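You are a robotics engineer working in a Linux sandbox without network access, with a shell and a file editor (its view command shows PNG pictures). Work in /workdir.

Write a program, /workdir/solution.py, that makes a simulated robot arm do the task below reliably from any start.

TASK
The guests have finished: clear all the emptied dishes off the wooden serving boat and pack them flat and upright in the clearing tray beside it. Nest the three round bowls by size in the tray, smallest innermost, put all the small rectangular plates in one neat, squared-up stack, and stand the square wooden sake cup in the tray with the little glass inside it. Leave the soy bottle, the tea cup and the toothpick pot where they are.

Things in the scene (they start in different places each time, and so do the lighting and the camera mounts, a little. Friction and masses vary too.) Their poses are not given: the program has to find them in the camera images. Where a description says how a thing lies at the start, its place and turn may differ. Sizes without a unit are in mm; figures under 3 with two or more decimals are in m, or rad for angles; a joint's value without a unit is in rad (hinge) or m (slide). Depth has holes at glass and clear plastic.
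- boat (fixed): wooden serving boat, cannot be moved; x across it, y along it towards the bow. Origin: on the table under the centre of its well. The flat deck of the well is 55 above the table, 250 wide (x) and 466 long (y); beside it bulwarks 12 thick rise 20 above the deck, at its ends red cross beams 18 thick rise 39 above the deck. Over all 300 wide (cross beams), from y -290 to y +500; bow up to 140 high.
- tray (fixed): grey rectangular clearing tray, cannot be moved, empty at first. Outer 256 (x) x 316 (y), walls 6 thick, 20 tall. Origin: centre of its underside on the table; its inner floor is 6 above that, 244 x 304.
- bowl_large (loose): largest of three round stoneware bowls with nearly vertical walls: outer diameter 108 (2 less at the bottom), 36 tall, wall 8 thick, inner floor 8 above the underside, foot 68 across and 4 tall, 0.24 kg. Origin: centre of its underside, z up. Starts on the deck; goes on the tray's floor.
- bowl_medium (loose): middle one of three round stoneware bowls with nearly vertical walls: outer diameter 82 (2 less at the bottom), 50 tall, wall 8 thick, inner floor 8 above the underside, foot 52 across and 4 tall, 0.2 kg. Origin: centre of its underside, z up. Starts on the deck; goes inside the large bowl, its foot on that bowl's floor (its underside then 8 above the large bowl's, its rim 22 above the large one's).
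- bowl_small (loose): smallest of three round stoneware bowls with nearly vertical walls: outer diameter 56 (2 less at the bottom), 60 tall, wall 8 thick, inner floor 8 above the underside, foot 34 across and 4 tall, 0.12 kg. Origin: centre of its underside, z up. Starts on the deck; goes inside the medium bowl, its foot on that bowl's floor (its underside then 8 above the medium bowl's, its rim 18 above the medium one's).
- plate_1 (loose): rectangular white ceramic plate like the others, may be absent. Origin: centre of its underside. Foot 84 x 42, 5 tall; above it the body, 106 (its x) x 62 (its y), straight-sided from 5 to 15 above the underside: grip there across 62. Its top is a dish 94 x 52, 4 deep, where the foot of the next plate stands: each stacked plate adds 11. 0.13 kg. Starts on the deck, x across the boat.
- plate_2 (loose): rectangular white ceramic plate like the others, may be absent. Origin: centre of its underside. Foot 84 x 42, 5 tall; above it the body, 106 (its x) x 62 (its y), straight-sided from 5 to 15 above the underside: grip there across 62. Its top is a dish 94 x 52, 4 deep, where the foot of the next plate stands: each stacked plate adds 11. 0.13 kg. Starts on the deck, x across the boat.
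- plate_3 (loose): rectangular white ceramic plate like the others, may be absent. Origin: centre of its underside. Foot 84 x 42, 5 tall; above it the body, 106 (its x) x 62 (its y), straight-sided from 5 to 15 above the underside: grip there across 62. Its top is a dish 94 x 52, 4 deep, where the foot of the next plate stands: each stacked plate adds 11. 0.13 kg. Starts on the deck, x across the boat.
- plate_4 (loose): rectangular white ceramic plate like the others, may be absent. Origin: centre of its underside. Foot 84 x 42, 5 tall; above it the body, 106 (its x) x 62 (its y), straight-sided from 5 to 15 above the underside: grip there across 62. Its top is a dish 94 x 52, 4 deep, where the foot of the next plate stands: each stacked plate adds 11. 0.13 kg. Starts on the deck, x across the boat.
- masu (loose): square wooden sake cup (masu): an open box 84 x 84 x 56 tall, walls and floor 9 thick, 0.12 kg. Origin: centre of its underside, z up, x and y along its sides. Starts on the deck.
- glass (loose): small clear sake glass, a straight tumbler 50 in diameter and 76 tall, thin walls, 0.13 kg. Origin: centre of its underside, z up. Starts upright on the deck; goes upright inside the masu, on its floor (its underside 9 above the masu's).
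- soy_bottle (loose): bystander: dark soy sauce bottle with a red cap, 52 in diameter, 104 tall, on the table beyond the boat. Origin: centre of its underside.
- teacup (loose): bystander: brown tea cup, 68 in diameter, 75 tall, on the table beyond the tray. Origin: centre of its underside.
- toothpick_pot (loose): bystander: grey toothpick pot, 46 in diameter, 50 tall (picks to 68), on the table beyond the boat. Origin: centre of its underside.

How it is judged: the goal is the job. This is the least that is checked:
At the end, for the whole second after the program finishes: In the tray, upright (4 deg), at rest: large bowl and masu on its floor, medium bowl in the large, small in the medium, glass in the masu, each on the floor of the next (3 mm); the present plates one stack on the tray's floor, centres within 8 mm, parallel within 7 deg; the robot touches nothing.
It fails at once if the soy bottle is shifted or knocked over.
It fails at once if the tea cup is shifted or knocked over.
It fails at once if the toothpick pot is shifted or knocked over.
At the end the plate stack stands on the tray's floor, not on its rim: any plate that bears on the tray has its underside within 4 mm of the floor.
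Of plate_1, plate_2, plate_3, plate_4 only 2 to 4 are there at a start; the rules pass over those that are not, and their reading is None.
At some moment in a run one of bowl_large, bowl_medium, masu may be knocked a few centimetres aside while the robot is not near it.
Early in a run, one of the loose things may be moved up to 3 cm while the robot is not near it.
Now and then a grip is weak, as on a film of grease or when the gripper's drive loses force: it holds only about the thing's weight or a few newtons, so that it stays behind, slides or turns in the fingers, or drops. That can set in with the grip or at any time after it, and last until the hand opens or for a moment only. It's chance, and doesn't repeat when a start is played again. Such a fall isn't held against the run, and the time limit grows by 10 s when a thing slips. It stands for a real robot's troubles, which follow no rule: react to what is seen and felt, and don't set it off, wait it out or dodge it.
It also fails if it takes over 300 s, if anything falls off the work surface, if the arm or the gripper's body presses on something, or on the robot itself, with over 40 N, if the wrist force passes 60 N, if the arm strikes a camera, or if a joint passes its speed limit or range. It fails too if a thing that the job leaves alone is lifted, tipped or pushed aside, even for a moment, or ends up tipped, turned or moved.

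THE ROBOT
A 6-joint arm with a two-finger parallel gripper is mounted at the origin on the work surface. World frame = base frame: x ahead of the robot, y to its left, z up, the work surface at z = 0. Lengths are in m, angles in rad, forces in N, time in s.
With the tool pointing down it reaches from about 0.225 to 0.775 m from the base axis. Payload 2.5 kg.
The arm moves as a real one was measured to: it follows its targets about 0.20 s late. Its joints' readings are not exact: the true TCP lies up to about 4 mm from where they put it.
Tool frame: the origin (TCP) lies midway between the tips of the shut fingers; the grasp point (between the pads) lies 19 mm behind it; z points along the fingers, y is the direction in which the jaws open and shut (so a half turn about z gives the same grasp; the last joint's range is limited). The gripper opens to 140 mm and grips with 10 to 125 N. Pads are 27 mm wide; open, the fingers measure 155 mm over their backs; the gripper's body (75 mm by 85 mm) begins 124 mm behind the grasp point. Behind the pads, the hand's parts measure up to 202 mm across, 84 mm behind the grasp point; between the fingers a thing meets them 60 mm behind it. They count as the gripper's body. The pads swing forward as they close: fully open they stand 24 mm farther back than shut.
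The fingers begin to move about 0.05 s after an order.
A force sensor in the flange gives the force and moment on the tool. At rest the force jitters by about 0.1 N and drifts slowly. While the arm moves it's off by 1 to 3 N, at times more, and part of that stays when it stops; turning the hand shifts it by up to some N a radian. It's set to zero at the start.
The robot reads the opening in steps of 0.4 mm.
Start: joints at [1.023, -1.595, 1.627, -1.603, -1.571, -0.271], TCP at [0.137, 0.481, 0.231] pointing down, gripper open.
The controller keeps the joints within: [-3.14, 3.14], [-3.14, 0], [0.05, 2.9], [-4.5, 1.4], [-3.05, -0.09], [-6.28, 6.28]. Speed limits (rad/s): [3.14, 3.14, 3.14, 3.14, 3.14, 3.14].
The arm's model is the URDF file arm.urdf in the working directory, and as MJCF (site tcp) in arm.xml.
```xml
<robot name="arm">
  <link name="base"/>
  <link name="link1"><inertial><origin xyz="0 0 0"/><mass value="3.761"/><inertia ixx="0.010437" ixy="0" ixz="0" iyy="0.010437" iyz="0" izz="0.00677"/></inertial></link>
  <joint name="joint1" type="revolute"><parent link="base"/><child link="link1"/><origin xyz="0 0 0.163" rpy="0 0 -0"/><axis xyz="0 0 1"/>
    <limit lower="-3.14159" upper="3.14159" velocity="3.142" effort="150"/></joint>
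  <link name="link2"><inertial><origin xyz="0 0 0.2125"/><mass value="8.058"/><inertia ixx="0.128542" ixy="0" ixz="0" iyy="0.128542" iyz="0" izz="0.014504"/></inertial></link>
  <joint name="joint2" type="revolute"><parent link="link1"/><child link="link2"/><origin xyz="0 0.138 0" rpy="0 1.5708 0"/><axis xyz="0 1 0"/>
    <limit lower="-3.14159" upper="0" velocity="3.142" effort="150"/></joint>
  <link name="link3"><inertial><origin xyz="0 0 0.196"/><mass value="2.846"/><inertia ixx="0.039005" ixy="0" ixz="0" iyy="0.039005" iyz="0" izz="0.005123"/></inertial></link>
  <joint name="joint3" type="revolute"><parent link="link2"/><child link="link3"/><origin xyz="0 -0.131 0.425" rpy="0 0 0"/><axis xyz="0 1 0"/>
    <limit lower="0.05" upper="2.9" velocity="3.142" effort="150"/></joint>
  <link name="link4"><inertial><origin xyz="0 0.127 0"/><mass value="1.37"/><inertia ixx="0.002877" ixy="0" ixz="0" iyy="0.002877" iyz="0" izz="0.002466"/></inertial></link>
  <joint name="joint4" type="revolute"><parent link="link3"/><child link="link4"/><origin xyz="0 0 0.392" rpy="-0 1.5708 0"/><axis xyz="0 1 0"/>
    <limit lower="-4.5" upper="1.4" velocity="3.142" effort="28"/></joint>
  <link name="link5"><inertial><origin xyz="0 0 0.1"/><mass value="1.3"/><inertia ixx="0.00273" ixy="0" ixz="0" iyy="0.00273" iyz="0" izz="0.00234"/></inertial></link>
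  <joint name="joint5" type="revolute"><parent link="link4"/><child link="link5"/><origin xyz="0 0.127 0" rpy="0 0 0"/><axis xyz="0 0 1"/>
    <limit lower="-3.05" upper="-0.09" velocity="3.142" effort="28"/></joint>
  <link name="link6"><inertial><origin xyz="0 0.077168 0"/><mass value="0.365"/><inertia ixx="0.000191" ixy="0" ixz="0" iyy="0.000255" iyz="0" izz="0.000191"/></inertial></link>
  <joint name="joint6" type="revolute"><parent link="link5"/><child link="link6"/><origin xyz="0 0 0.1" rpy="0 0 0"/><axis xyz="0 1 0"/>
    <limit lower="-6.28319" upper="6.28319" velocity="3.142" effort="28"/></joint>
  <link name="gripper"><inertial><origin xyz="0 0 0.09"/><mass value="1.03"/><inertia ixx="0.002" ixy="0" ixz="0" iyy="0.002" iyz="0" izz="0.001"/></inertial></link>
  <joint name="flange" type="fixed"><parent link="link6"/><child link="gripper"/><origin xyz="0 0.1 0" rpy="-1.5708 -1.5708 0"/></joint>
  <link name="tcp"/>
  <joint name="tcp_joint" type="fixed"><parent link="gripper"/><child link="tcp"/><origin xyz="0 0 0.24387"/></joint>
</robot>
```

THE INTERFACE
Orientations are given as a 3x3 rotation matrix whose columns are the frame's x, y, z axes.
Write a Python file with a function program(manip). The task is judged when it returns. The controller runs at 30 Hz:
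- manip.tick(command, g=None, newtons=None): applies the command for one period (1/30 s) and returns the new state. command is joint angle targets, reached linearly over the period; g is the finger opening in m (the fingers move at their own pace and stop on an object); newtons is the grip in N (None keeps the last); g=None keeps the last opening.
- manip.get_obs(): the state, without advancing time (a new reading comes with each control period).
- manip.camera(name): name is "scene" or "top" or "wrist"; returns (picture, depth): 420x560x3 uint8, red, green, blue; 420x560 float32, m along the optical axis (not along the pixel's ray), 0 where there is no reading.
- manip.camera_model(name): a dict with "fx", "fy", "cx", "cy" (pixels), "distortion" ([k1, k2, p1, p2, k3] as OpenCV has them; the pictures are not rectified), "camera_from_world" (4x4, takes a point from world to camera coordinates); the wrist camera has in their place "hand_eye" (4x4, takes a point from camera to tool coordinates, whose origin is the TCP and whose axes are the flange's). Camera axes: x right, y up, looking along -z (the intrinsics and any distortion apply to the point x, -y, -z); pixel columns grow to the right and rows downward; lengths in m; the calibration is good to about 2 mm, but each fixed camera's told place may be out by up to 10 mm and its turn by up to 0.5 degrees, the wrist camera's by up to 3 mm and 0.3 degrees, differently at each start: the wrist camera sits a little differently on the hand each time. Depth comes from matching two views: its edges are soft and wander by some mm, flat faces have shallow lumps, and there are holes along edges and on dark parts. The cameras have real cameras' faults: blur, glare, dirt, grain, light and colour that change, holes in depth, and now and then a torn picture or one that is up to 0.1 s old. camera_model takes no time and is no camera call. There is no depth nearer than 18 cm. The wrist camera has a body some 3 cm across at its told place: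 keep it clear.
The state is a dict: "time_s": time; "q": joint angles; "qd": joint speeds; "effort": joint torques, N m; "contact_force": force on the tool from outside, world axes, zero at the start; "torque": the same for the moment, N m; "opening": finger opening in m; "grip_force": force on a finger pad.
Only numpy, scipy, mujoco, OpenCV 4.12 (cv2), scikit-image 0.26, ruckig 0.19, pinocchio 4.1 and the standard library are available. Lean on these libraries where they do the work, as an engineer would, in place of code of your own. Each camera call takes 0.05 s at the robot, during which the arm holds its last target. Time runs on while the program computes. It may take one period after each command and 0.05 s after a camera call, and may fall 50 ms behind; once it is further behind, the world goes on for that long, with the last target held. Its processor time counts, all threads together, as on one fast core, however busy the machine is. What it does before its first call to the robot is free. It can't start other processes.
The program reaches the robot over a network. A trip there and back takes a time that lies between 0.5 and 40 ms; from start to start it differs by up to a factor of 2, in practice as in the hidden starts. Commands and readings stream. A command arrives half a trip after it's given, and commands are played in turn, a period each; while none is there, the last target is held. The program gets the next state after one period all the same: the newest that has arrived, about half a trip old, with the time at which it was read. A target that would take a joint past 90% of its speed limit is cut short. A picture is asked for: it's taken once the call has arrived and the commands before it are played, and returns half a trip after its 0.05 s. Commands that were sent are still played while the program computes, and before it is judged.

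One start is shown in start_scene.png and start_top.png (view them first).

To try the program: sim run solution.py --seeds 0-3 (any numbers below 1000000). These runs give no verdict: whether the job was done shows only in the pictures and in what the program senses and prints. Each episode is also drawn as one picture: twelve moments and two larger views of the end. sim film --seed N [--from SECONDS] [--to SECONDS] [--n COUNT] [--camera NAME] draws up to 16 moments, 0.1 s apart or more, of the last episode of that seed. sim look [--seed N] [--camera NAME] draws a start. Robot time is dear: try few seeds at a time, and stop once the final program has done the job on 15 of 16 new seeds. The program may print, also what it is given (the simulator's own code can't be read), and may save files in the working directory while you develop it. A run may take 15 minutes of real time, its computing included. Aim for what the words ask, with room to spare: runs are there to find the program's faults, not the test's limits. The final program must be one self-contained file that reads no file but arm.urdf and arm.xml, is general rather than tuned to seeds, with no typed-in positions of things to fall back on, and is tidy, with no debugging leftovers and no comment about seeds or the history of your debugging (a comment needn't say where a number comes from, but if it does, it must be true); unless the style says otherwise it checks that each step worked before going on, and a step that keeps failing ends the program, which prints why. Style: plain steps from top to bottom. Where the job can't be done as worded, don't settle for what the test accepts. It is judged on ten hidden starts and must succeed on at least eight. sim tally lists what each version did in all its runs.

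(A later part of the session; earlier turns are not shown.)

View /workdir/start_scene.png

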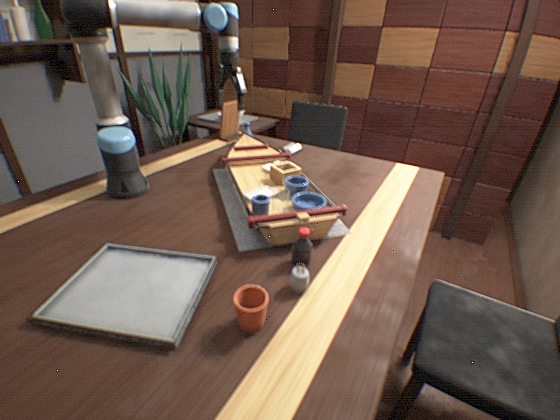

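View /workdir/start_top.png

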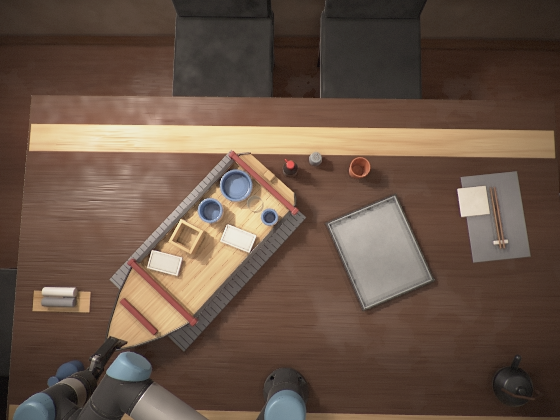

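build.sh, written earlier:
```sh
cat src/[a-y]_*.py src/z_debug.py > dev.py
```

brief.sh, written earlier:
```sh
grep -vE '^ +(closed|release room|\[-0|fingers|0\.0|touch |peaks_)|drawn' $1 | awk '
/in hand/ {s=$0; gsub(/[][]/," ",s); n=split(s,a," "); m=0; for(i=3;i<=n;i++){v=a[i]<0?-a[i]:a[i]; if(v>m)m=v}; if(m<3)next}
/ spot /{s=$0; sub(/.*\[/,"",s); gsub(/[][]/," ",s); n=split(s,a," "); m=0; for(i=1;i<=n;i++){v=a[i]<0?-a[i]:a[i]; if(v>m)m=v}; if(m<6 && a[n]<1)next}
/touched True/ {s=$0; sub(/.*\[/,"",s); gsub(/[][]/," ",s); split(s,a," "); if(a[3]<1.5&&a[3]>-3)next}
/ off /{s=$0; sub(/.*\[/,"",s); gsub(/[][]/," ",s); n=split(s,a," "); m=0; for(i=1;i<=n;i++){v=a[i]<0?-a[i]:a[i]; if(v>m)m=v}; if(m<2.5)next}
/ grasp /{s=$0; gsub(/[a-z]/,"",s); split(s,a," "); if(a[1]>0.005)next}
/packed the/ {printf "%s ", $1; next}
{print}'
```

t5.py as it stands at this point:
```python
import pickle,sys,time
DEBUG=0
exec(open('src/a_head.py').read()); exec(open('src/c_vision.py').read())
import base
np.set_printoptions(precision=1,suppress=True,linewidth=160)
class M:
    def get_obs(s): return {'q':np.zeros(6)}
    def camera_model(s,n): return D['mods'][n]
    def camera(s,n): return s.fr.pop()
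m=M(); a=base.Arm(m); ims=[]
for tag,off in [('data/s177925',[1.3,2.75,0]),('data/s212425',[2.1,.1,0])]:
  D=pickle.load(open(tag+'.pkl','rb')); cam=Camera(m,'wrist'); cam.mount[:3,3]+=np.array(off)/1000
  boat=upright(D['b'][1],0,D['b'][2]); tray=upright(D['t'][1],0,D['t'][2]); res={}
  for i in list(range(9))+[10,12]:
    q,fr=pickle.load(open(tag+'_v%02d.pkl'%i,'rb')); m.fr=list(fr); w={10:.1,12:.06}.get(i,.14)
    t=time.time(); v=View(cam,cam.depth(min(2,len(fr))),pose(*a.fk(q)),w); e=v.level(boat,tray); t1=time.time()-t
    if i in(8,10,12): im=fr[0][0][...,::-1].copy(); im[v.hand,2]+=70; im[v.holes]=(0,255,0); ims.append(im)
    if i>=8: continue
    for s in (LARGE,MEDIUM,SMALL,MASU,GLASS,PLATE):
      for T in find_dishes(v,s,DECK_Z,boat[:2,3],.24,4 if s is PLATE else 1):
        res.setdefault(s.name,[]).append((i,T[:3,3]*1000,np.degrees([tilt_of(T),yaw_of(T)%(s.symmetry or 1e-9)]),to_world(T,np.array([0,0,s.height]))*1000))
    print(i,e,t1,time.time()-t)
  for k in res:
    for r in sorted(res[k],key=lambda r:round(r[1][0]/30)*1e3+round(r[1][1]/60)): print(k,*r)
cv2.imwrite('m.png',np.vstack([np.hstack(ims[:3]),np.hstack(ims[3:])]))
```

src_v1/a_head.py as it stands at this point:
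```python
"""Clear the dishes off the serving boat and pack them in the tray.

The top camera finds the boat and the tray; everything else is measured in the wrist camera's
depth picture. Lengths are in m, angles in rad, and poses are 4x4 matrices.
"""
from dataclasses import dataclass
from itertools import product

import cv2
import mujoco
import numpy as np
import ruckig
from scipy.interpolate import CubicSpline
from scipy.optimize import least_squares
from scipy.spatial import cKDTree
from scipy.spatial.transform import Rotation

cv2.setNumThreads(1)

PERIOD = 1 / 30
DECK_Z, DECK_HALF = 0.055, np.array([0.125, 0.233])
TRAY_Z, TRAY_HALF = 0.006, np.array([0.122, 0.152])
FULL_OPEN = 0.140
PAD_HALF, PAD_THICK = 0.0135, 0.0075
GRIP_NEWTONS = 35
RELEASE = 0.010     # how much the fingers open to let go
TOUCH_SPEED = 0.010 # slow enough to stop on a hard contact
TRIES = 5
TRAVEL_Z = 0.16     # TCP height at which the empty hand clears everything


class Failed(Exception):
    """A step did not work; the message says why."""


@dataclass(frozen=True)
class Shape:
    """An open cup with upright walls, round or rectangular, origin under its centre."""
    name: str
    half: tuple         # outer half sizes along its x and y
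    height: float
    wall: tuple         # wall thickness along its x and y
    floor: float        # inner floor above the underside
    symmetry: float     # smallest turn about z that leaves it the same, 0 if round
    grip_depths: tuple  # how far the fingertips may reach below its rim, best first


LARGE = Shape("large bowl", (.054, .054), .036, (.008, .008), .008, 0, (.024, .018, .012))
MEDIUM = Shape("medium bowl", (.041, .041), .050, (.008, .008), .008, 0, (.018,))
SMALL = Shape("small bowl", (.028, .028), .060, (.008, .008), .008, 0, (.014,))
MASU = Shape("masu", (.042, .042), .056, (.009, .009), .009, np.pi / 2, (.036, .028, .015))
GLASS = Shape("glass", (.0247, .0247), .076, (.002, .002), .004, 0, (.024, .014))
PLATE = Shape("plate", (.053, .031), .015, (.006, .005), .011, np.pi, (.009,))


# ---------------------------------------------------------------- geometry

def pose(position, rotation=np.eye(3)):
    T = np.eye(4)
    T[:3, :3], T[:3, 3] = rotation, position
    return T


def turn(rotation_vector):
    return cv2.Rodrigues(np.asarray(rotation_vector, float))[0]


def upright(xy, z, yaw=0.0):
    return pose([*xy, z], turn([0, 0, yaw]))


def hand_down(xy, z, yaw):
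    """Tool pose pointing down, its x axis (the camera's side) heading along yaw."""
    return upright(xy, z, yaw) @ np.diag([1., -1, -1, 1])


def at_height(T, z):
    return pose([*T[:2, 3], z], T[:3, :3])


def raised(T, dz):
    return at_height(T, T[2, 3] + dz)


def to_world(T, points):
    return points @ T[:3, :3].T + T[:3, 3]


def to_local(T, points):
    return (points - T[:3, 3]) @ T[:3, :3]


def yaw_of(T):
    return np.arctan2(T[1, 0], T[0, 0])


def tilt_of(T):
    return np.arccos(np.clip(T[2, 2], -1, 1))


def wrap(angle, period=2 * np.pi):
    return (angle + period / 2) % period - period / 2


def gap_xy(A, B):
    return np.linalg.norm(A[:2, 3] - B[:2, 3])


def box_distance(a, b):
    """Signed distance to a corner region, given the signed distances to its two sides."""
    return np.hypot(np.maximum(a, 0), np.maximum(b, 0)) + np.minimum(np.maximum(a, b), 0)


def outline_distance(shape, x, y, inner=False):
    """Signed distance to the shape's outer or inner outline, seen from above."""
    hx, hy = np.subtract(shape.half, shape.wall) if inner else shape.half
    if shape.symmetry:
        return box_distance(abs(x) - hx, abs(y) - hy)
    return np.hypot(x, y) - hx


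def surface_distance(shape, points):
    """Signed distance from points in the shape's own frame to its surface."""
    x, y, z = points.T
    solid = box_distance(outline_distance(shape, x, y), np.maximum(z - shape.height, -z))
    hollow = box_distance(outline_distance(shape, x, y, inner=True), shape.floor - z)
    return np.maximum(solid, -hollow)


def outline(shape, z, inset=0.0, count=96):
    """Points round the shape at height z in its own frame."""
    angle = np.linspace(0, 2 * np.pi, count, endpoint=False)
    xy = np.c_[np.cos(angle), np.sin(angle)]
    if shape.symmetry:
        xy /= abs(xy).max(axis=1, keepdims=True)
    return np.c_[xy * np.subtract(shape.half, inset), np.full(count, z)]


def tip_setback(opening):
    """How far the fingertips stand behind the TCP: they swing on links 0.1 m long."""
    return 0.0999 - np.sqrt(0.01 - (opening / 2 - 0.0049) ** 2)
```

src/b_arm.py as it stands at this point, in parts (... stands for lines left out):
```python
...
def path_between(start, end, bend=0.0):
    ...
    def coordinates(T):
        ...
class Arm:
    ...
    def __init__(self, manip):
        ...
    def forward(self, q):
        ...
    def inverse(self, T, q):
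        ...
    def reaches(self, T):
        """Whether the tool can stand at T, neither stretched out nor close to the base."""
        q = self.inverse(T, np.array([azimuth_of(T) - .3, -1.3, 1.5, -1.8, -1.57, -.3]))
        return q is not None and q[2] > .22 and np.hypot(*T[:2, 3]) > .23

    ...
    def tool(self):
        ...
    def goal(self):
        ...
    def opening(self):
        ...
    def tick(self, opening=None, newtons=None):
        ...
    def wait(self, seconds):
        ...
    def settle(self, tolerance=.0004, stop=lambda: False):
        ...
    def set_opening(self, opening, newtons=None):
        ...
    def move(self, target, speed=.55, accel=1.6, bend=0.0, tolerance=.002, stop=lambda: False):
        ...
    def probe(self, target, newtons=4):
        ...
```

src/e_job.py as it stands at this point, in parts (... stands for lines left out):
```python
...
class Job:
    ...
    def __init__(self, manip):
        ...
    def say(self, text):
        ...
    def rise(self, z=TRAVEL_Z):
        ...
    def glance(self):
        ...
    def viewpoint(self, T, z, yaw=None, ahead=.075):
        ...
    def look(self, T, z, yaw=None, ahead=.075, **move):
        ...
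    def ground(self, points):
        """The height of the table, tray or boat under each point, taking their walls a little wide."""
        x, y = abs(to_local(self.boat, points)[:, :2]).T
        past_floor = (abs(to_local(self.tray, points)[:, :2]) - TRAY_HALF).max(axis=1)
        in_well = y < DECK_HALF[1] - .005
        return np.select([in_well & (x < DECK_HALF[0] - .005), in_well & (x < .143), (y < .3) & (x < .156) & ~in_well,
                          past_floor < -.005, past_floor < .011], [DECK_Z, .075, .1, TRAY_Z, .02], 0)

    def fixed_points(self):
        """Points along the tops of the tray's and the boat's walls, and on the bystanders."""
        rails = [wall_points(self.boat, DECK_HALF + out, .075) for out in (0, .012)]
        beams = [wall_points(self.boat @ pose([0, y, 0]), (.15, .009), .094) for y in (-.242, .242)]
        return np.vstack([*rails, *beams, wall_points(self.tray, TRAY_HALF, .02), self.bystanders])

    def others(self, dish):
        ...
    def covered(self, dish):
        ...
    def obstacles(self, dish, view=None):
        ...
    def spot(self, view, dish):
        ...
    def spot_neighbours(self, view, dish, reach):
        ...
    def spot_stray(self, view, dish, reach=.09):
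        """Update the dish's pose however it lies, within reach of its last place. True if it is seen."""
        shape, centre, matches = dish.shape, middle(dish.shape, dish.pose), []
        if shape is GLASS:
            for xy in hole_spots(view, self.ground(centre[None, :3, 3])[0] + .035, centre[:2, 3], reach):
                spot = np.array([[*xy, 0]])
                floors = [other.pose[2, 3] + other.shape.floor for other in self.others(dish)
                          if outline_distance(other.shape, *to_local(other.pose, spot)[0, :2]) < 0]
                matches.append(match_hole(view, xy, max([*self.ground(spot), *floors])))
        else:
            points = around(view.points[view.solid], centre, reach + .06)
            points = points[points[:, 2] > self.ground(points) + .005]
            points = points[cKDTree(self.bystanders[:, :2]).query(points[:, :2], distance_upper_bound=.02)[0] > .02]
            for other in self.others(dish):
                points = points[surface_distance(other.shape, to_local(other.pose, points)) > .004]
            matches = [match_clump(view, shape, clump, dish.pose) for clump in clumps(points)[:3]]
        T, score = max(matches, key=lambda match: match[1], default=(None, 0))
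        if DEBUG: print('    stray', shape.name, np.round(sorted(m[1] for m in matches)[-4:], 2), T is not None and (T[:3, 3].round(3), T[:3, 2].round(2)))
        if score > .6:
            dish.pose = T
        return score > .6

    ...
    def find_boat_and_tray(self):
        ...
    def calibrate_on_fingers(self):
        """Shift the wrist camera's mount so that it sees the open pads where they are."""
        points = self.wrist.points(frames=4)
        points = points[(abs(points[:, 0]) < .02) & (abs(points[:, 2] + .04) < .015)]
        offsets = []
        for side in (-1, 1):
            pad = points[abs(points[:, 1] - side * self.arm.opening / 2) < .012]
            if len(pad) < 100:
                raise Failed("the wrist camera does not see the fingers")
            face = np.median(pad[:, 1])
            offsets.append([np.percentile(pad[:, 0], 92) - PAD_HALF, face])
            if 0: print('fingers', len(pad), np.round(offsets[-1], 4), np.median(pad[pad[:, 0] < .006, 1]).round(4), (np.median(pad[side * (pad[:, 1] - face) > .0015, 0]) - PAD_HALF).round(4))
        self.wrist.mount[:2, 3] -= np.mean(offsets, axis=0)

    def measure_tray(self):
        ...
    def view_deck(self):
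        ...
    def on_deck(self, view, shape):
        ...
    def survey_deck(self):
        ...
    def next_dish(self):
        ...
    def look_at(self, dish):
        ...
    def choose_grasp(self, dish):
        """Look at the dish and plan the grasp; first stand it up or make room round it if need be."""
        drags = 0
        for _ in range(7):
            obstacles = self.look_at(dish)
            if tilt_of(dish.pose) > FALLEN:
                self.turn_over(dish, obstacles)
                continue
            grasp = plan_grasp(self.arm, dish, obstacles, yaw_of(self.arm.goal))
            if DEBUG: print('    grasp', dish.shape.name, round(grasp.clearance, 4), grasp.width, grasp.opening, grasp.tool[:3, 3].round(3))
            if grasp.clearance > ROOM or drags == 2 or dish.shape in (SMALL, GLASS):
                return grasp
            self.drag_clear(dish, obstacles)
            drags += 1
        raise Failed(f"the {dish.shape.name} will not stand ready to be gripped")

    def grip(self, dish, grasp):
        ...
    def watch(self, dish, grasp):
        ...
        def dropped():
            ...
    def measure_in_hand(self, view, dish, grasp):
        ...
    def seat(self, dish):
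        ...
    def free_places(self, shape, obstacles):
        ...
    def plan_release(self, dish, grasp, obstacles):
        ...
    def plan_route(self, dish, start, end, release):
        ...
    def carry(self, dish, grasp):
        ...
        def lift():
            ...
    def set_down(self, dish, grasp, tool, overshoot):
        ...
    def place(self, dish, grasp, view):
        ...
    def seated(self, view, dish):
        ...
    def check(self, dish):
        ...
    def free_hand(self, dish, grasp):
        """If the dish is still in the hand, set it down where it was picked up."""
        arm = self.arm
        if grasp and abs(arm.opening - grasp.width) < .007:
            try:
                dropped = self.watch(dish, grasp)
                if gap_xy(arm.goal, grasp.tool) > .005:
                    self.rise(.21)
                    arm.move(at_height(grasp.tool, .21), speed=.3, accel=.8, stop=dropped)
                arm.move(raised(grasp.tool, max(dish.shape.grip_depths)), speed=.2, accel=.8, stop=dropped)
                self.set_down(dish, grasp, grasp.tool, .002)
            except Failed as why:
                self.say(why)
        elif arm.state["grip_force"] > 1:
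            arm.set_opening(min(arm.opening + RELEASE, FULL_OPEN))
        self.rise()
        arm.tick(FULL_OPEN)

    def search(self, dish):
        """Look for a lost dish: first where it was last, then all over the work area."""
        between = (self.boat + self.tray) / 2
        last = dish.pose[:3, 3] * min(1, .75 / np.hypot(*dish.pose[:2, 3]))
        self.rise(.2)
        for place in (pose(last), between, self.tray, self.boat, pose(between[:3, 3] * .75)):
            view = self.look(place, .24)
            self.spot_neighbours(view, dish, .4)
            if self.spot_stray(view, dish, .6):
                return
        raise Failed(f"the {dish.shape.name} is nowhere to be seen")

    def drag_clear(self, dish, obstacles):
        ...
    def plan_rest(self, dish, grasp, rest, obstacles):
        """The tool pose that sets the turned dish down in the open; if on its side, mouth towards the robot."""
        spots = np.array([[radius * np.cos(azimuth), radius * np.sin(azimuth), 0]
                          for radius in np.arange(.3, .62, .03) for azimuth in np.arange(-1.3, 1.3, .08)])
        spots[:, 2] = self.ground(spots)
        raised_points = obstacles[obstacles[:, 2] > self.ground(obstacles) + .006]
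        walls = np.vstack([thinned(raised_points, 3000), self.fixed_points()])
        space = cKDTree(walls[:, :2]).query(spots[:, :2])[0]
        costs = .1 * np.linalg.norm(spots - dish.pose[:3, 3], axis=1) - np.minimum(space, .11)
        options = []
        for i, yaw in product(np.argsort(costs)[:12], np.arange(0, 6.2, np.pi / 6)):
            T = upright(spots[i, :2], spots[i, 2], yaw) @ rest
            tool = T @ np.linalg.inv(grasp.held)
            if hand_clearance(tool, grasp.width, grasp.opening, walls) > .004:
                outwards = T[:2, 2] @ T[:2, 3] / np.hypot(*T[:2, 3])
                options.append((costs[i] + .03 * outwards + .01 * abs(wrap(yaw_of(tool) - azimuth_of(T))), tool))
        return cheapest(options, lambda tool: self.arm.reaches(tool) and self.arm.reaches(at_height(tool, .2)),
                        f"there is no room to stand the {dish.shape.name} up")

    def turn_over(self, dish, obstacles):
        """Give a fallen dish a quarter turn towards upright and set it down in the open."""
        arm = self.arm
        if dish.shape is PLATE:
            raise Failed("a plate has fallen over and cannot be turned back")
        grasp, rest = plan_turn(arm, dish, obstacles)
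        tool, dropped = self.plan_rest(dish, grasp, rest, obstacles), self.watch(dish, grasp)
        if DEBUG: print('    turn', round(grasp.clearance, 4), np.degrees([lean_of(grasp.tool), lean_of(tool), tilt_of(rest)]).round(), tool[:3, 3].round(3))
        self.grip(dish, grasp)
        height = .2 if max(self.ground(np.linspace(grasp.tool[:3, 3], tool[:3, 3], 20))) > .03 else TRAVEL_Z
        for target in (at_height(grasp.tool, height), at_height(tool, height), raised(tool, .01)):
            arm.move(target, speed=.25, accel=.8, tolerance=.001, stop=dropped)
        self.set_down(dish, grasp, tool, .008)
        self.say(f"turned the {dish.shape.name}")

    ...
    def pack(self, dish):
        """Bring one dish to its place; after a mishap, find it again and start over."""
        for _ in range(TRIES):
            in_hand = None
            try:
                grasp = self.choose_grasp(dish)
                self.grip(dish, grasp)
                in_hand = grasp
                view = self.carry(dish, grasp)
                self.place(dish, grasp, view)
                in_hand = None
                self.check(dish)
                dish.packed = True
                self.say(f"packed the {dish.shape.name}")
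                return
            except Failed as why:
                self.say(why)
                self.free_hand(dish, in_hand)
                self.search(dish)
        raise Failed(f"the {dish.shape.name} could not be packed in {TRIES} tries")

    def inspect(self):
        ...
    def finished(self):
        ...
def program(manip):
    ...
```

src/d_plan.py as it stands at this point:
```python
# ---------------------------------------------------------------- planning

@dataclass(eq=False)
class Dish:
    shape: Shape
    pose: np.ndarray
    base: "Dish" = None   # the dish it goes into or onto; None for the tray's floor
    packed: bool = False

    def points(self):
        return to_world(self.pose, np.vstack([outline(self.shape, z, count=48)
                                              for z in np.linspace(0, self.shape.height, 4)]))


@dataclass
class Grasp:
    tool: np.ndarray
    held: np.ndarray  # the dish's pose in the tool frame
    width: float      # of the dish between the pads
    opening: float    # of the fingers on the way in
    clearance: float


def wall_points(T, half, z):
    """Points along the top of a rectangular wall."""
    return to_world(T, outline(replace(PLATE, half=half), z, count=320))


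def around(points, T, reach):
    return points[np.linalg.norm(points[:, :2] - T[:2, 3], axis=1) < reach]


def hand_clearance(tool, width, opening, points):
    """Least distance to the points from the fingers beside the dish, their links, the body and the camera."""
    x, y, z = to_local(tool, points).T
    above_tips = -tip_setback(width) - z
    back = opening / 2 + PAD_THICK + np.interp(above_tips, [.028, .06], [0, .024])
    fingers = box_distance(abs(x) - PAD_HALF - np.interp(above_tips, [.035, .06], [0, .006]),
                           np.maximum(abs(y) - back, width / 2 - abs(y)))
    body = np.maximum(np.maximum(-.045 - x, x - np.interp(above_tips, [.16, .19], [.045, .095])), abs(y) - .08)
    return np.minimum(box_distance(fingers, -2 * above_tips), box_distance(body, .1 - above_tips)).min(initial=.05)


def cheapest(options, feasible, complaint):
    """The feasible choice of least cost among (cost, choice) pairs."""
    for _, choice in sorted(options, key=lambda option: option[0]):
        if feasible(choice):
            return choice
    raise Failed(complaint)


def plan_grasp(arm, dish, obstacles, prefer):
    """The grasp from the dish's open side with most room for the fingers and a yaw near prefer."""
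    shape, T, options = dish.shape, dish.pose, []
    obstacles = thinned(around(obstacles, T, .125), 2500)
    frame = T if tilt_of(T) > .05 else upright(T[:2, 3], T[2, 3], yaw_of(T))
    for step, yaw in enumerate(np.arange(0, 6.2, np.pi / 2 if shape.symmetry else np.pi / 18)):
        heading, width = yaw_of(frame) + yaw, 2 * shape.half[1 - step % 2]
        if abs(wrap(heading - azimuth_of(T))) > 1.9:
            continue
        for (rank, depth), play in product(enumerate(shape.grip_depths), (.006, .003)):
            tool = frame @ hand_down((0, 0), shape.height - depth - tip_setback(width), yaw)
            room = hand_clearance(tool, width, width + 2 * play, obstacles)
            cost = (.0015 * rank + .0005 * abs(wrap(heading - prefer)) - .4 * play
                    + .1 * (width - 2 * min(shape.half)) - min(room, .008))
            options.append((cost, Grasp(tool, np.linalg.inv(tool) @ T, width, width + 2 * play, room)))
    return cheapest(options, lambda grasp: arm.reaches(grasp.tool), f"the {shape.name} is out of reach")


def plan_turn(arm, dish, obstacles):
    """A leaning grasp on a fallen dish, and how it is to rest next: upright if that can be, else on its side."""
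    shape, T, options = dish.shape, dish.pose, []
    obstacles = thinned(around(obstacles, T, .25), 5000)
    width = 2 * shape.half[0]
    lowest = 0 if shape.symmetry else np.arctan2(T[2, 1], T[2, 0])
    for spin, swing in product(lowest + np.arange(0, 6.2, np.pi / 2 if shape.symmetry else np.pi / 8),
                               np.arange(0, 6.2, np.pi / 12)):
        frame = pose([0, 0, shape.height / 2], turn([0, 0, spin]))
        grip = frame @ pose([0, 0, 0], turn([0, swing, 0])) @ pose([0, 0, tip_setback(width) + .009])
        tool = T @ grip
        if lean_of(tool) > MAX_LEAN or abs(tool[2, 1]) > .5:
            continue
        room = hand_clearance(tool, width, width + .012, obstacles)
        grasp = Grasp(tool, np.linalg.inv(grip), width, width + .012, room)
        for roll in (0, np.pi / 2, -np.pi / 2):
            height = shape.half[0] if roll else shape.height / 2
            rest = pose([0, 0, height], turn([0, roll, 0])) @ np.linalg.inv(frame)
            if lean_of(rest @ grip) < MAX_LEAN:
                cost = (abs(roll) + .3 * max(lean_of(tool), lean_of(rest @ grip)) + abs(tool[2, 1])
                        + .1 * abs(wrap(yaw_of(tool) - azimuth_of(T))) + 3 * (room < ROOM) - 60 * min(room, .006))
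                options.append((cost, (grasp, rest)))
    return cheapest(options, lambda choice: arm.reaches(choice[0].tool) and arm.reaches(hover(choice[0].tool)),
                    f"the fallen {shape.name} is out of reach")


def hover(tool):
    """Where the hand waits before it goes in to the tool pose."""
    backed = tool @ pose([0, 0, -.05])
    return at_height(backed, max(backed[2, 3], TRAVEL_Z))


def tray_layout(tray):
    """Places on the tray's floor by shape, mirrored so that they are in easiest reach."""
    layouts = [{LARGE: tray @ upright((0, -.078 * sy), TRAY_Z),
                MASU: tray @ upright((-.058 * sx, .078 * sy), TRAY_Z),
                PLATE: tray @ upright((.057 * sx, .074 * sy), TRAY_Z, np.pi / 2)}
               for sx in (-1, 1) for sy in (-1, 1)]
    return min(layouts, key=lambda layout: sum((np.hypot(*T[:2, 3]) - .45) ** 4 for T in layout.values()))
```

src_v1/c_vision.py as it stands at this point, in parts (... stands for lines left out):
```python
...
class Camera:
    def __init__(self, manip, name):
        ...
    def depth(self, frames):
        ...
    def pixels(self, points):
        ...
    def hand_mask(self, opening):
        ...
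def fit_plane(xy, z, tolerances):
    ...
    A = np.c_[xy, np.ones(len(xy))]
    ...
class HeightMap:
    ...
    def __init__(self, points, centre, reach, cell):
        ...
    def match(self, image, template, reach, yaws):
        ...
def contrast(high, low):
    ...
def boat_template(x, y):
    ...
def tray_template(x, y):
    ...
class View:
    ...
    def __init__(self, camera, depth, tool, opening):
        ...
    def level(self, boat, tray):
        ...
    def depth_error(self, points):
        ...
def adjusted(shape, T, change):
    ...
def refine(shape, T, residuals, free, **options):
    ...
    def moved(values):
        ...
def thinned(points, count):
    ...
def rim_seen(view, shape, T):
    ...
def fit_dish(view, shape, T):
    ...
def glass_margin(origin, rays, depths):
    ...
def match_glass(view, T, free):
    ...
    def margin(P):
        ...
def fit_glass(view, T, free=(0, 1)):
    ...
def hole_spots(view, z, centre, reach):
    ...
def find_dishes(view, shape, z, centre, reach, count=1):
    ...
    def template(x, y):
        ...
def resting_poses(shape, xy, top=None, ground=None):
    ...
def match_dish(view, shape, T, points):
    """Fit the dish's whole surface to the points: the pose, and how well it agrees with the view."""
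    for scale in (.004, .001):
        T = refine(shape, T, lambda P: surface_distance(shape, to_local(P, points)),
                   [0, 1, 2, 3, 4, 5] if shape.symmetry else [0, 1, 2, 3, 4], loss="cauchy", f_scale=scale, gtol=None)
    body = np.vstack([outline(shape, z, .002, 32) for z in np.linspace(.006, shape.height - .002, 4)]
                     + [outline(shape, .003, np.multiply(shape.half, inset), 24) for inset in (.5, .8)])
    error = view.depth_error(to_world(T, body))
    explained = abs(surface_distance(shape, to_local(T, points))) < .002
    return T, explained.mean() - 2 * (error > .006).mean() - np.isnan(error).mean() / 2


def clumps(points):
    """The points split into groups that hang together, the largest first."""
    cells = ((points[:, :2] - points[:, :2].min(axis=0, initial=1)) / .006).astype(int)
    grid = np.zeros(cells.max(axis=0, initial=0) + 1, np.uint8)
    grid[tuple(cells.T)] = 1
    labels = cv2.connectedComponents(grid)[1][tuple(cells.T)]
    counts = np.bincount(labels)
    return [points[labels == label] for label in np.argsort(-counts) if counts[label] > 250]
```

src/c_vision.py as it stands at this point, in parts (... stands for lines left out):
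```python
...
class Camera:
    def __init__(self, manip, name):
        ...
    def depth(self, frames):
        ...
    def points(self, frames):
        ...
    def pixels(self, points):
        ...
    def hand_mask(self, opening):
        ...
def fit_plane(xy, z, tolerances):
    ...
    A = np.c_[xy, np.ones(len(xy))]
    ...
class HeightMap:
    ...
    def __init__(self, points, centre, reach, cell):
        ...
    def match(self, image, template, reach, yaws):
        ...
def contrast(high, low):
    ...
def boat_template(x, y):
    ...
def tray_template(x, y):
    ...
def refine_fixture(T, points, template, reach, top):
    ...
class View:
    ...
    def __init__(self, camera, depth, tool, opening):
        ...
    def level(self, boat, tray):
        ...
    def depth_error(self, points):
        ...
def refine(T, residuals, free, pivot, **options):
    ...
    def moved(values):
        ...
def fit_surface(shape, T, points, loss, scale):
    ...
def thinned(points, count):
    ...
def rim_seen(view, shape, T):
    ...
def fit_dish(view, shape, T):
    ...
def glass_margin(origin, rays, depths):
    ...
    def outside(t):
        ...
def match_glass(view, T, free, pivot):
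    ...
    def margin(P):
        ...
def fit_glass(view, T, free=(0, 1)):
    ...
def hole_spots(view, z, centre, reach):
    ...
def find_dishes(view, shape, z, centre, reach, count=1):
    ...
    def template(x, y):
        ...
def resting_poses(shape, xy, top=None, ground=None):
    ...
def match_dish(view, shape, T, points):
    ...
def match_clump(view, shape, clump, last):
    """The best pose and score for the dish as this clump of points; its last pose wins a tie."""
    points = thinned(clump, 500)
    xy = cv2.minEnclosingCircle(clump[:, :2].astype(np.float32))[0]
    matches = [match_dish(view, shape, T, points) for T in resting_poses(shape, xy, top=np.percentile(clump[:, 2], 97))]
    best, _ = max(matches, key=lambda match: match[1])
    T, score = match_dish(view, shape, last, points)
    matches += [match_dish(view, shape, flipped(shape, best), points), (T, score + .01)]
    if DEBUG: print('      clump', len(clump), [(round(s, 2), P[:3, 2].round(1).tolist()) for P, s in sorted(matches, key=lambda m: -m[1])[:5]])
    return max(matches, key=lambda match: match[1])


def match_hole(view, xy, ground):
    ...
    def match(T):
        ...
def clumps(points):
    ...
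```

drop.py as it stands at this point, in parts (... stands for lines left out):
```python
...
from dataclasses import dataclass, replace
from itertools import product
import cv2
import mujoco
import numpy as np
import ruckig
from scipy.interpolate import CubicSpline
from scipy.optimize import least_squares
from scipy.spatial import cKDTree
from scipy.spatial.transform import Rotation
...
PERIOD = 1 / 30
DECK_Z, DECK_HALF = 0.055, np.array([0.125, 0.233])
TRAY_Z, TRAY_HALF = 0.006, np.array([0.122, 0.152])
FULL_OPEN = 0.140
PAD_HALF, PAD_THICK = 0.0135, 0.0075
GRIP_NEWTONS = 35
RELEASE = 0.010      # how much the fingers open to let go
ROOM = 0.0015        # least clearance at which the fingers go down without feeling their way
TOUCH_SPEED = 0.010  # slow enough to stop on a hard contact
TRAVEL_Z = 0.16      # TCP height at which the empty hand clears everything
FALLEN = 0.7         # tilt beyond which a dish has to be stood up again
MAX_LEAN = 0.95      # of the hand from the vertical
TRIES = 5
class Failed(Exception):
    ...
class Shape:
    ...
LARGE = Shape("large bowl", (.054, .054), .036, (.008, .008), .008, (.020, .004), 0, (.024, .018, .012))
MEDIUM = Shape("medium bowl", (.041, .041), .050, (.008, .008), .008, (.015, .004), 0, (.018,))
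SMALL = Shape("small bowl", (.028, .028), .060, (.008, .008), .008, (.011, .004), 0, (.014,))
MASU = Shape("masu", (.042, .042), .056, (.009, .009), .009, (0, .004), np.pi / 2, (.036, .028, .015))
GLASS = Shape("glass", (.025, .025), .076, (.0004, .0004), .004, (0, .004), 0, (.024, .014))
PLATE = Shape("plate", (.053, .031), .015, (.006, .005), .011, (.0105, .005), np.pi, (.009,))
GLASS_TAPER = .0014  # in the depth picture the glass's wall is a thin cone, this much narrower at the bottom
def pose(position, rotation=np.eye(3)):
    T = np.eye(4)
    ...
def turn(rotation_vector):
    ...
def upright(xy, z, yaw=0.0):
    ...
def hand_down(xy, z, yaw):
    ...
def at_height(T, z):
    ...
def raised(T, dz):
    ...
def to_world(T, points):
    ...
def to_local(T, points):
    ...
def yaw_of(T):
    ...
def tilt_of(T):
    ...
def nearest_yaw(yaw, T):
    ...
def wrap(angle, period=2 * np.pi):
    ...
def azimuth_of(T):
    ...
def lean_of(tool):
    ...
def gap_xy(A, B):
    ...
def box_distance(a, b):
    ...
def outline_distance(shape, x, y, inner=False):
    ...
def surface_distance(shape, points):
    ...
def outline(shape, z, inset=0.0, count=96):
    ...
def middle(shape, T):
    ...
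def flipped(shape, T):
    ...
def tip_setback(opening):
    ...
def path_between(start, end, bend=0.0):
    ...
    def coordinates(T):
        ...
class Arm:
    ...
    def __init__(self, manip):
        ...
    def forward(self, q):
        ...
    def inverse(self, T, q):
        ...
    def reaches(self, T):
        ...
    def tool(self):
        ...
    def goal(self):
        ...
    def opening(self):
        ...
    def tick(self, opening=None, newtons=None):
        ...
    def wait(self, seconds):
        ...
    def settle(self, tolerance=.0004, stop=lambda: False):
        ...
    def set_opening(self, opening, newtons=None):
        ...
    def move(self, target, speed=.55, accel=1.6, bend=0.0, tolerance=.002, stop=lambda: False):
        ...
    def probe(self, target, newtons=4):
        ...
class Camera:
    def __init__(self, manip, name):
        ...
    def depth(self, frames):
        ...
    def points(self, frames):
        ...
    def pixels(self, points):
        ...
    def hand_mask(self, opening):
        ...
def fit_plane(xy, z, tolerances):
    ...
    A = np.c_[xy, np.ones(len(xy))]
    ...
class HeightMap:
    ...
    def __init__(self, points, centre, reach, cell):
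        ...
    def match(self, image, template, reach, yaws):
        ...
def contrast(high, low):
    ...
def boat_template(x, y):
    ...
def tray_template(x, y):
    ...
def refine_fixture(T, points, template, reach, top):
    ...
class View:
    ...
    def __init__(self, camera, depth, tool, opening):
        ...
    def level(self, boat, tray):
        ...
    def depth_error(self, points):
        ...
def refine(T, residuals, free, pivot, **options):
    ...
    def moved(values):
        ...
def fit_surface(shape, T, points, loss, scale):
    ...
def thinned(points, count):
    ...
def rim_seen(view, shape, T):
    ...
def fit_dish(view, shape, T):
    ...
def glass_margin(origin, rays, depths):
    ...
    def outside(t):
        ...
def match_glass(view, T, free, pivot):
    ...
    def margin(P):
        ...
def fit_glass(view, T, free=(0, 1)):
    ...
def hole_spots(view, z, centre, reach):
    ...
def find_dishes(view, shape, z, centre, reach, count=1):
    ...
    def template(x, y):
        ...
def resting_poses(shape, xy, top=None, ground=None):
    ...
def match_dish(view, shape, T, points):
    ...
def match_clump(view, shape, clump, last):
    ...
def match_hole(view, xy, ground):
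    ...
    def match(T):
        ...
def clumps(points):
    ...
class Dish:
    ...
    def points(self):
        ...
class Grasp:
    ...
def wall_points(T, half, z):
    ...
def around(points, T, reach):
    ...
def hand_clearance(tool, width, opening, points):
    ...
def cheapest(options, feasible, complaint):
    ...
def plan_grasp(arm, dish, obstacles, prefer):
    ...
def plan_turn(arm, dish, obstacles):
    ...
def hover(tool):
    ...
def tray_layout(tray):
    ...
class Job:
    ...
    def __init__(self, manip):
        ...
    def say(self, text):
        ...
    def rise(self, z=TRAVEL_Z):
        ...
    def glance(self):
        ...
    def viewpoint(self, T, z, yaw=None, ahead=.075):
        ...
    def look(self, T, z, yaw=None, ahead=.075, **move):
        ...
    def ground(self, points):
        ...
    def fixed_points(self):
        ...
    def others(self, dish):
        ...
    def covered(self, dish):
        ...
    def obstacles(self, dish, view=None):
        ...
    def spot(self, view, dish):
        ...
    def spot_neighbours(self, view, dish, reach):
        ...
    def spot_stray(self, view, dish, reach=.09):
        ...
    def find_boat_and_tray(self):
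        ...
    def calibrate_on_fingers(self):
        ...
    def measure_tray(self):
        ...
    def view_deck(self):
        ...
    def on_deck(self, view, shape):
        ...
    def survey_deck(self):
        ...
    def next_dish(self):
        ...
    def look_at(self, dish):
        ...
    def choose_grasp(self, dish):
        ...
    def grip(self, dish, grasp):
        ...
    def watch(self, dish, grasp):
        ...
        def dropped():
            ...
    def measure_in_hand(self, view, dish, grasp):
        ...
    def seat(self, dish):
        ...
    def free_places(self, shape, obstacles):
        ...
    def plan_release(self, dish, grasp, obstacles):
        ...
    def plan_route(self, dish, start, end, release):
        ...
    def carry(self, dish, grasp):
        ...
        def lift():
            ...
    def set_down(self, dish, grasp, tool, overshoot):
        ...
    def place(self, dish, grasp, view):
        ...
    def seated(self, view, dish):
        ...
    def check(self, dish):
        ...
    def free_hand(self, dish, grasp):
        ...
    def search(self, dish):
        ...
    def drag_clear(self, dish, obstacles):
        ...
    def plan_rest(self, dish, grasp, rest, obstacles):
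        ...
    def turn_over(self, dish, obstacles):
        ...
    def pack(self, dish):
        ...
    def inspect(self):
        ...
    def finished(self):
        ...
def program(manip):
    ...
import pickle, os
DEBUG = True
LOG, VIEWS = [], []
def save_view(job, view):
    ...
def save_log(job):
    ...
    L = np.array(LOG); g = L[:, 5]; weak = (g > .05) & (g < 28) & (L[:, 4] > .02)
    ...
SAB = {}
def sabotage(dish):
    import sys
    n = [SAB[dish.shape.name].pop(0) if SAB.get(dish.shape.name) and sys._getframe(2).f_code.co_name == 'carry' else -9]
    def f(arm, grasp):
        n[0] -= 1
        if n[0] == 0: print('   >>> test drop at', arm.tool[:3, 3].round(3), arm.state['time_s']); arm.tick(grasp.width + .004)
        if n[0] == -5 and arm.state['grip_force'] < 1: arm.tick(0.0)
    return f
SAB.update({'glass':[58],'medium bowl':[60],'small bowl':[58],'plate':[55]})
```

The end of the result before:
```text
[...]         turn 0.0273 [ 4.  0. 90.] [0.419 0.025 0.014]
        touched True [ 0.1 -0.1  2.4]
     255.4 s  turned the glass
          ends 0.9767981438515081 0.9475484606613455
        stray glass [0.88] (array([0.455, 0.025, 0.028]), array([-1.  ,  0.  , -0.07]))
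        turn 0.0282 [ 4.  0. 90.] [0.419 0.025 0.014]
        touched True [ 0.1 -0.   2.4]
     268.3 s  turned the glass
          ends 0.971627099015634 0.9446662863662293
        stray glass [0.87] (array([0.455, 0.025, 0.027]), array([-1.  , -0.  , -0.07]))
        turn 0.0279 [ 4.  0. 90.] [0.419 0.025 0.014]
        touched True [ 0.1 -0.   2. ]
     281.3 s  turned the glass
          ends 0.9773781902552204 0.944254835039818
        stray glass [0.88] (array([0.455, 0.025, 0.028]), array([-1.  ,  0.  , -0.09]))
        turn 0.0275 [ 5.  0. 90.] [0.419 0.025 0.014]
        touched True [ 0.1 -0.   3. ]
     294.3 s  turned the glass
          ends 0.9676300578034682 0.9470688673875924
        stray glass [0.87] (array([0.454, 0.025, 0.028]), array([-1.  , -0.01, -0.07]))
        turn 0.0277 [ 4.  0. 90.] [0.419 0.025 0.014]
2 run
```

```bash
cd /workdir; python3 - <<'E'
exec(open('ed.py').read())
f='src/e_job.py'
sub('src/a_head.py','''    """A step did not work; the message says why."""
''','''    """A step did not work; the message says why."""


class Hopeless(Exception):
    """Trying again would not help; the message says why."""
''')
sub('src/b_arm.py',"        return q is not None and q[2] > .22 and np.hypot(*T[:2, 3]) > .23",
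"        wrist = to_world(T, np.array([0, 0, -WRIST_LENGTH]))\n        return q is not None and q[2] > .22 and min(np.hypot(*T[:2, 3]), np.hypot(*wrist[:2])) > .23")
sub('src/a_head.py',"GRIP_NEWTONS =","WRIST_LENGTH = 0.344  # from the wrist's axis to the TCP\nGRIP_NEWTONS =")
sub(f,'''                outwards = T[:2, 2] @ T[:2, 3] / np.hypot(*T[:2, 3])
                options.append((costs[i] + .03 * outwards + .01 * abs(wrap(yaw_of(tool) - azimuth_of(T))), tool))
''','''                next_wrist = np.hypot(*(T[:2, 3] + .7 * WRIST_LENGTH * T[:2, 2]))
                swing = abs(wrap(yaw_of(tool) - azimuth_of(T)))
                options.append((costs[i] + .3 * abs(next_wrist - .48) + .01 * swing, tool))
''',"in the open; if on its side, mouth towards the robot.","in the open, facing so that it is easy to pick up again.",
'''            raise Failed("a plate has fallen over and cannot be turned back")
''','''            raise Hopeless("a plate has fallen over and cannot be turned back")
        if dish.turns == TRIES:
            raise Hopeless(f"the {dish.shape.name} is still not upright after {TRIES} turns")
''','''        self.say(f"turned the''','''        dish.turns += 1
        self.say(f"turned the''',
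"        for _ in range(7):\n","        while True:\n",
'''        raise Failed(f"the {dish.shape.name} will not stand ready to be gripped")\n''',"",
"    except Failed as why:\n        job.say(f\"stopped","    except (Failed, Hopeless) as why:\n        job.say(f\"stopped",
"            if self.spot_stray(view, dish, .6):","            if self.spot_stray(view, dish) or self.spot_stray(view, dish, .6):",
'''        T, score = max(matches, key''','''        matches = [(T, score) for T, score in matches if self.above_ground(Dish(shape, T))]
        T, score = max(matches, key''',
'''    def fixed_points''','''    def above_ground(self, dish):
        points = dish.points()
        return points[:, 2].min() > self.ground(points).min() - .01

    def fixed_points''',
"            if 0: print('fingers', len(pad), np.round(offsets[-1], 4), np.median(pad[pad[:, 0] < .006, 1]).round(4), (np.median(pad[side * (pad[:, 1] - face) > .0015, 0]) - PAD_HALF).round(4))\n","")
sub('src/d_plan.py',"    packed: bool = False\n","    packed: bool = False\n    turns: int = 0        # how often it has been turned after a fall\n")
sub('src/c_vision.py',"counts[label] > 250","counts[label] > 400","[(round(s, 2), P","[(float(round(s, 2)), P","-m[1])[:5]","-m[1])[:3]",
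"    return T, explained.mean() - 2","    sunk = to_world(T, body)[:, 2].min() < -.005\n    return T, explained.mean() - sunk - 2")
E
sh build.sh; (cat dev.py; echo "SAB.update({'glass':[58],'medium bowl':[60],'small bowl':[58],'plate':[55]})") > drop.py; sim run drop.py --seeds 6,9 > out.txt; sh brief.sh out.txt
```

```text
seed 6: ran (299.68 s, 20.3 s of it while the program computed)
  peaks (forces smoothed over 0.04 s; joint_speed as a share of its limit): {'wrist_N': 31.01, 'joint_speed': 0.68}
  printed:
    yaw 0.9722633498763561 6
      13.1 s  found the bowls, the masu, the glass and 3 plates
32.2         spot large bowl [11.6 46.2  0.1] 0.0
        spot medium bowl [ 0.4 28.1 -0. ] 0.0
       >>> test drop at [0.596 0.212 0.182] 39.7333
      40.1 s  the glass slipped out of the fingers
        stray glass [] False
          ends 0.9648042234931808 0.9635485287659201
        stray glass [0.86] (array([0.603, 0.257, 0.082]), array([-0.46, -0.89, -0.05]))
          ends 0.9817007534983854 0.9757804090419806
        stray glass [0.88] (array([0.567, 0.19 , 0.077]), array([0.45, 0.89, 0.07]))
        turn -0.0033 [41. 45.  0.] [ 0.484 -0.052  0.03 ]
      60.1 s  turned the glass
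        in hand [-0.1  0.4  3.7] [-0.2  1.4  0. ]
77.4         spot large bowl [-7.4 -0.8  0.1] 0.0
93.3        >>> test drop at [0.539 0.181 0.154] 100.9167
     101.3 s  the medium bowl slipped out of the fingers
          clump 1627 [(0.63, [0.2, 1.0, 0.2]), (0.63, [-0.2, -1.0, -0.2]), (0.63, [-0.2, -1.0, -0.2])]
        stray medium bowl [] False
          clump 3892 [(0.43, [-0.0, 0.0, -1.0]), (0.39, [-0.9, -0.4, 0.2]), (0.38, [-0.9, -0.4, 0.2])]
        stray medium bowl [0.43] (array([0.456, 0.199, 0.104]), array([-0.,  0., -1.]))
          clump 2524 [(0.61, [1.0, -0.1, -0.2]), (0.61, [-1.0, 0.1, 0.2]), (0.6, [-1.0, 0.1, 0.2])]
        stray medium bowl [] False
          clump 4560 [(0.46, [1.0, 0.0, -0.0]), (0.45, [1.0, 0.1, -0.0]), (0.45, [0.2, -0.2, -1.0])]
        stray medium bowl [] False
        stray medium bowl [] False
        stray medium bowl [] False
          clump 1146 [(0.68, [1.0, 0.0, -0.1]), (0.68, [-1.0, -0.0, 0.1]), (0.68, [-1.0, -0.0, 0.1])]
        stray medium bowl [] False
          clump 4230 [(0.71, [-0.0, -0.0, -1.0]), (0.35, [-0.7, -0.7, -0.0]), (0.3, [-0.9, 0.2, -0.3])]
        stray medium bowl [0.71] (array([0.452, 0.202, 0.105]), array([-0., -0., -1.]))
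          clump 7839 [(0.62, [0.0, -0.0, -1.0]), (0.61, [0.0, -0.0, -1.0]), (0.35, [-1.0, 0.0, 0.0])]
        stray medium bowl [0.62] (array([0.453, 0.202, 0.104]), array([ 0., -0., -1.]))
        turn 0.0097 [45. 45. 90.] [0.335 0.029 0.03 ]
     125.6 s  turned the medium bowl
          clump 5560 [(0.68, [0.5, 0.9, 0.0]), (0.68, [0.5, 0.9, 0.0]), (0.68, [0.5, 0.9, 0.0])]
        stray medium bowl [0.68] (array([0.315, 0.009, 0.038]), array([0.49, 0.87, 0.04]))
        turn 0.0299 [43. 45.  0.] [0.365 0.031 0.014]
        touched True [ 0.2 -0.1  6.1]
     140.7 s  turned the medium bowl
        spot medium bowl [ 0.4 -1.2 -6.3] 0.1
158.2        >>> test drop at [ 0.514 -0.086  0.152] 164.8333
     165.2 s  the small bowl slipped out of the fingers
          clump 1879 [(0.72, [0.8, 0.6, -0.0]), (0.72, [0.8, 0.6, -0.0]), (0.72, [-0.8, -0.6, 0.0])]
        stray small bowl [0.72] (array([ 0.419, -0.217,  0.028]), array([ 0.76,  0.65, -0.04]))
          clump 3399 [(0.7, [-0.8, -0.6, 0.0]), (0.69, [-0.8, -0.6, 0.0]), (0.69, [-0.8, -0.6, 0.0])]
        stray small bowl [0.7] (array([ 0.462, -0.181,  0.025]), array([-0.76, -0.65,  0.03]))
        turn 0.0138 [43. 45.  0.] [ 0.445 -0.156  0.022]
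        touched True [ 0.1 -0.   6.2]
     180.6 s  turned the small bowl
        spot small bowl [ 0.1  0.  -6.2] 0.1
196.5        >>> test drop at [0.401 0.234 0.111] 204.625
     205.0 s  the plate slipped out of the fingers
          clump 5655 [(0.96, [0.1, 0.2, 1.0]), (0.95, [0.1, 0.2, 1.0]), (0.58, [-0.0, -0.3, -1.0])]
        stray plate [0.96] (array([0.437, 0.196, 0.066]), array([0.12, 0.21, 0.97]))
          clump 9877 [(1.0, [0.1, 0.2, 1.0]), (0.47, [-0.2, -0.2, -1.0]), (0.12, [-0.2, -0.3, -0.9])]
        stray plate [1.] (array([0.438, 0.196, 0.065]), array([0.11, 0.21, 0.97]))
        grasp plate 0.0003 0.062 0.074 [0.438 0.197 0.068]
     222.7 s  slid the plate clear of its neighbours
          clump 9392 [(0.99, [0.1, 0.2, 1.0]), (0.98, [0.1, 0.2, 1.0]), (0.98, [0.1, 0.2, 1.0])]
        stray plate [0.99] (array([0.439, 0.198, 0.065]), array([0.11, 0.2 , 0.97]))
        grasp plate -0.0008 0.062 0.074 [0.439 0.198 0.068]
     235.8 s  slid the plate clear of its neighbours
          clump 9533 [(0.99, [0.1, 0.2, 1.0]), (0.99, [0.1, 0.2, 1.0]), (0.98, [0.1, 0.2, 1.0])]
        stray plate [0.99] (array([0.439, 0.197, 0.065]), array([0.11, 0.21, 0.97]))
        grasp plate -0.0015 0.062 0.074 [0.44  0.197 0.068]
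256.8 273.5 290.2      297.5 s  all the dishes are packed
    saved data/r473_415
    weak 50.6-52.8 force 0.6 opening 0.062
    weak 125.2-125.4 force 0.1 opening 0.092
seed 9: ran (221.91 s, 13.95 s of it while the program computed)
  peaks (forces smoothed over 0.04 s; joint_speed as a share of its limit): {'wrist_N': 24.71, 'joint_speed': 0.69}
  printed:
    yaw 0.9938085184308457 6
      11.9 s  found the bowls, the masu, the glass and 2 plates
30.2        >>> test drop at [0.579 0.088 0.182] 37.3667
      37.7 s  the glass slipped out of the fingers
        stray glass [] False
          ends 0.9731084776663628 0.9775743707093821
        stray glass [0.88] (array([ 0.689, -0.063,  0.052]), array([-0.36,  0.92, -0.15]))
          ends 0.9679380873410725 0.9756637168141593
        stray glass [0.88] (array([0.663, 0.008, 0.022]), array([ 0.41, -0.91,  0.08]))
        turn -0.0127 [40. 45.  0.] [0.426 0.029 0.03 ]
      57.4 s  the arm cannot reach [0.426 0.029 0.028]
        stray glass [] False
        stray glass [] False
        stray glass [] False
          ends 0.905284147557328 0.7888138862102217
        stray glass [0.81] (array([0.42 , 0.026, 0.   ]), array([-0.01, -0.01,  1.  ]))
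        spot masu [-63.8  53.4  -0. ] 0.1
79.4 94.1        >>> test drop at [0.589 0.215 0.157] 101.3583
     101.7 s  the medium bowl slipped out of the fingers
          clump 4770 [(0.58, [0.7, 0.4, 0.6]), (0.58, [0.7, 0.4, 0.6]), (0.57, [0.7, 0.4, 0.6])]
        stray medium bowl [0.58] (array([0.593, 0.148, 0.09 ]), array([0.73, 0.35, 0.59]))
          clump 4770 [(0.58, [0.7, 0.4, 0.6]), (0.58, [0.7, 0.4, 0.6]), (0.57, [0.7, 0.4, 0.6])]
        stray medium bowl [0.58] (array([0.593, 0.148, 0.09 ]), array([0.73, 0.35, 0.59]))
        stray medium bowl [] False
        stray medium bowl [] False
        stray medium bowl [] False
        stray medium bowl [] False
          clump 6031 [(0.67, [0.7, 0.4, 0.6]), (0.67, [0.7, 0.4, 0.6]), (0.45, [0.7, 0.4, 0.7])]
        stray medium bowl [0.67] (array([0.593, 0.147, 0.089]), array([0.71, 0.38, 0.6 ]))
          clump 8508 [(0.82, [0.7, 0.4, 0.6]), (0.55, [0.7, 0.4, 0.6]), (0.55, [0.7, 0.4, 0.6])]
        stray medium bowl [0.82] (array([0.586, 0.144, 0.084]), array([0.73, 0.36, 0.58]))
        turn 0.0079 [28. 30.  0.] [0.427 0.025 0.011]
     123.6 s  turned the medium bowl
139.9        >>> test drop at [ 0.508 -0.085  0.151] 146.4917
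     146.8 s  the small bowl slipped out of the fingers
          clump 2015 [(0.74, [1.0, -0.2, -0.1]), (0.72, [1.0, -0.2, -0.1]), (0.72, [1.0, -0.2, -0.1])]
        stray small bowl [0.74] (array([ 0.41 , -0.217,  0.034]), array([ 0.98, -0.21, -0.06]))
          clump 3559 [(0.76, [-1.0, 0.2, 0.0]), (0.75, [-1.0, 0.2, 0.0]), (0.75, [-1.0, 0.2, 0.0])]
        stray small bowl [0.76] (array([ 0.465, -0.228,  0.031]), array([-0.98,  0.19,  0.03]))
        turn 0.006 [17. 15. 90.] [0.419 0.028 0.017]
     162.8 s  turned the small bowl
          clump 3616 [(0.89, [-0.0, 1.0, 0.0]), (0.88, [-0.0, 1.0, 0.0]), (0.88, [-0.0, 1.0, 0.0])]
        stray small bowl [0.89] (array([ 0.419, -0.01 ,  0.025]), array([-0.  ,  1.  ,  0.05]))
        turn 0.0313 [ 3.  0. 90.] [0.419 0.025 0.016]
     175.1 s  turned the small bowl
          clump 3611 [(0.87, [0.0, 1.0, 0.0]), (0.86, [0.0, 1.0, 0.0]), (0.86, [0.0, 1.0, 0.0])]
        stray small bowl [0.87] (array([ 0.419, -0.006,  0.025]), array([0.01, 1.  , 0.04]))
        turn 0.0304 [ 3.  0. 90.] [0.419 0.025 0.016]
     187.3 s  turned the small bowl
          clump 3584 [(0.84, [-0.0, -1.0, -0.0]), (0.83, [0.0, 1.0, 0.0]), (0.82, [0.0, 1.0, 0.0])]
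        stray small bowl [0.84] (array([0.419, 0.058, 0.028]), array([-0.01, -1.  , -0.05]))
        turn 0.0117 [48. 45.  0.] [0.415 0.032 0.022]
        touched True [-0.1  0.2 -4.4]
     202.9 s  turned the small bowl
          clump 2472 [(0.65, [-0.0, -0.0, -1.0]), (0.08, [-0.0, 0.0, 1.0]), (0.07, [1.0, -0.1, 0.0])]
        stray small bowl [0.65] (array([0.419, 0.026, 0.059]), array([-0., -0., -1.]))
        turn 0.0162 [45. 45. 90.] [0.419 0.033 0.02 ]
     217.1 s  turned the small bowl
          clump 3659 [(0.87, [0.0, -1.0, -0.1]), (0.85, [-0.0, 1.0, 0.0]), (0.85, [-0.0, 1.0, 0.0])]
        stray small bowl [0.87] (array([0.426, 0.057, 0.028]), array([ 0.02, -1.  , -0.05]))
     220.0 s  stopped: the small bowl is still not upright after 5 turns
    saved data/r484_237
    weak 44.6-50.3 force 0.6 opening 0.062
    weak 50.7-50.8 force 24.5 opening 0.049
    weak 99.1-99.3 force 5.7 opening 0.080
    weak 216.7-216.8 force 0.1 opening 0.066
2 run
```

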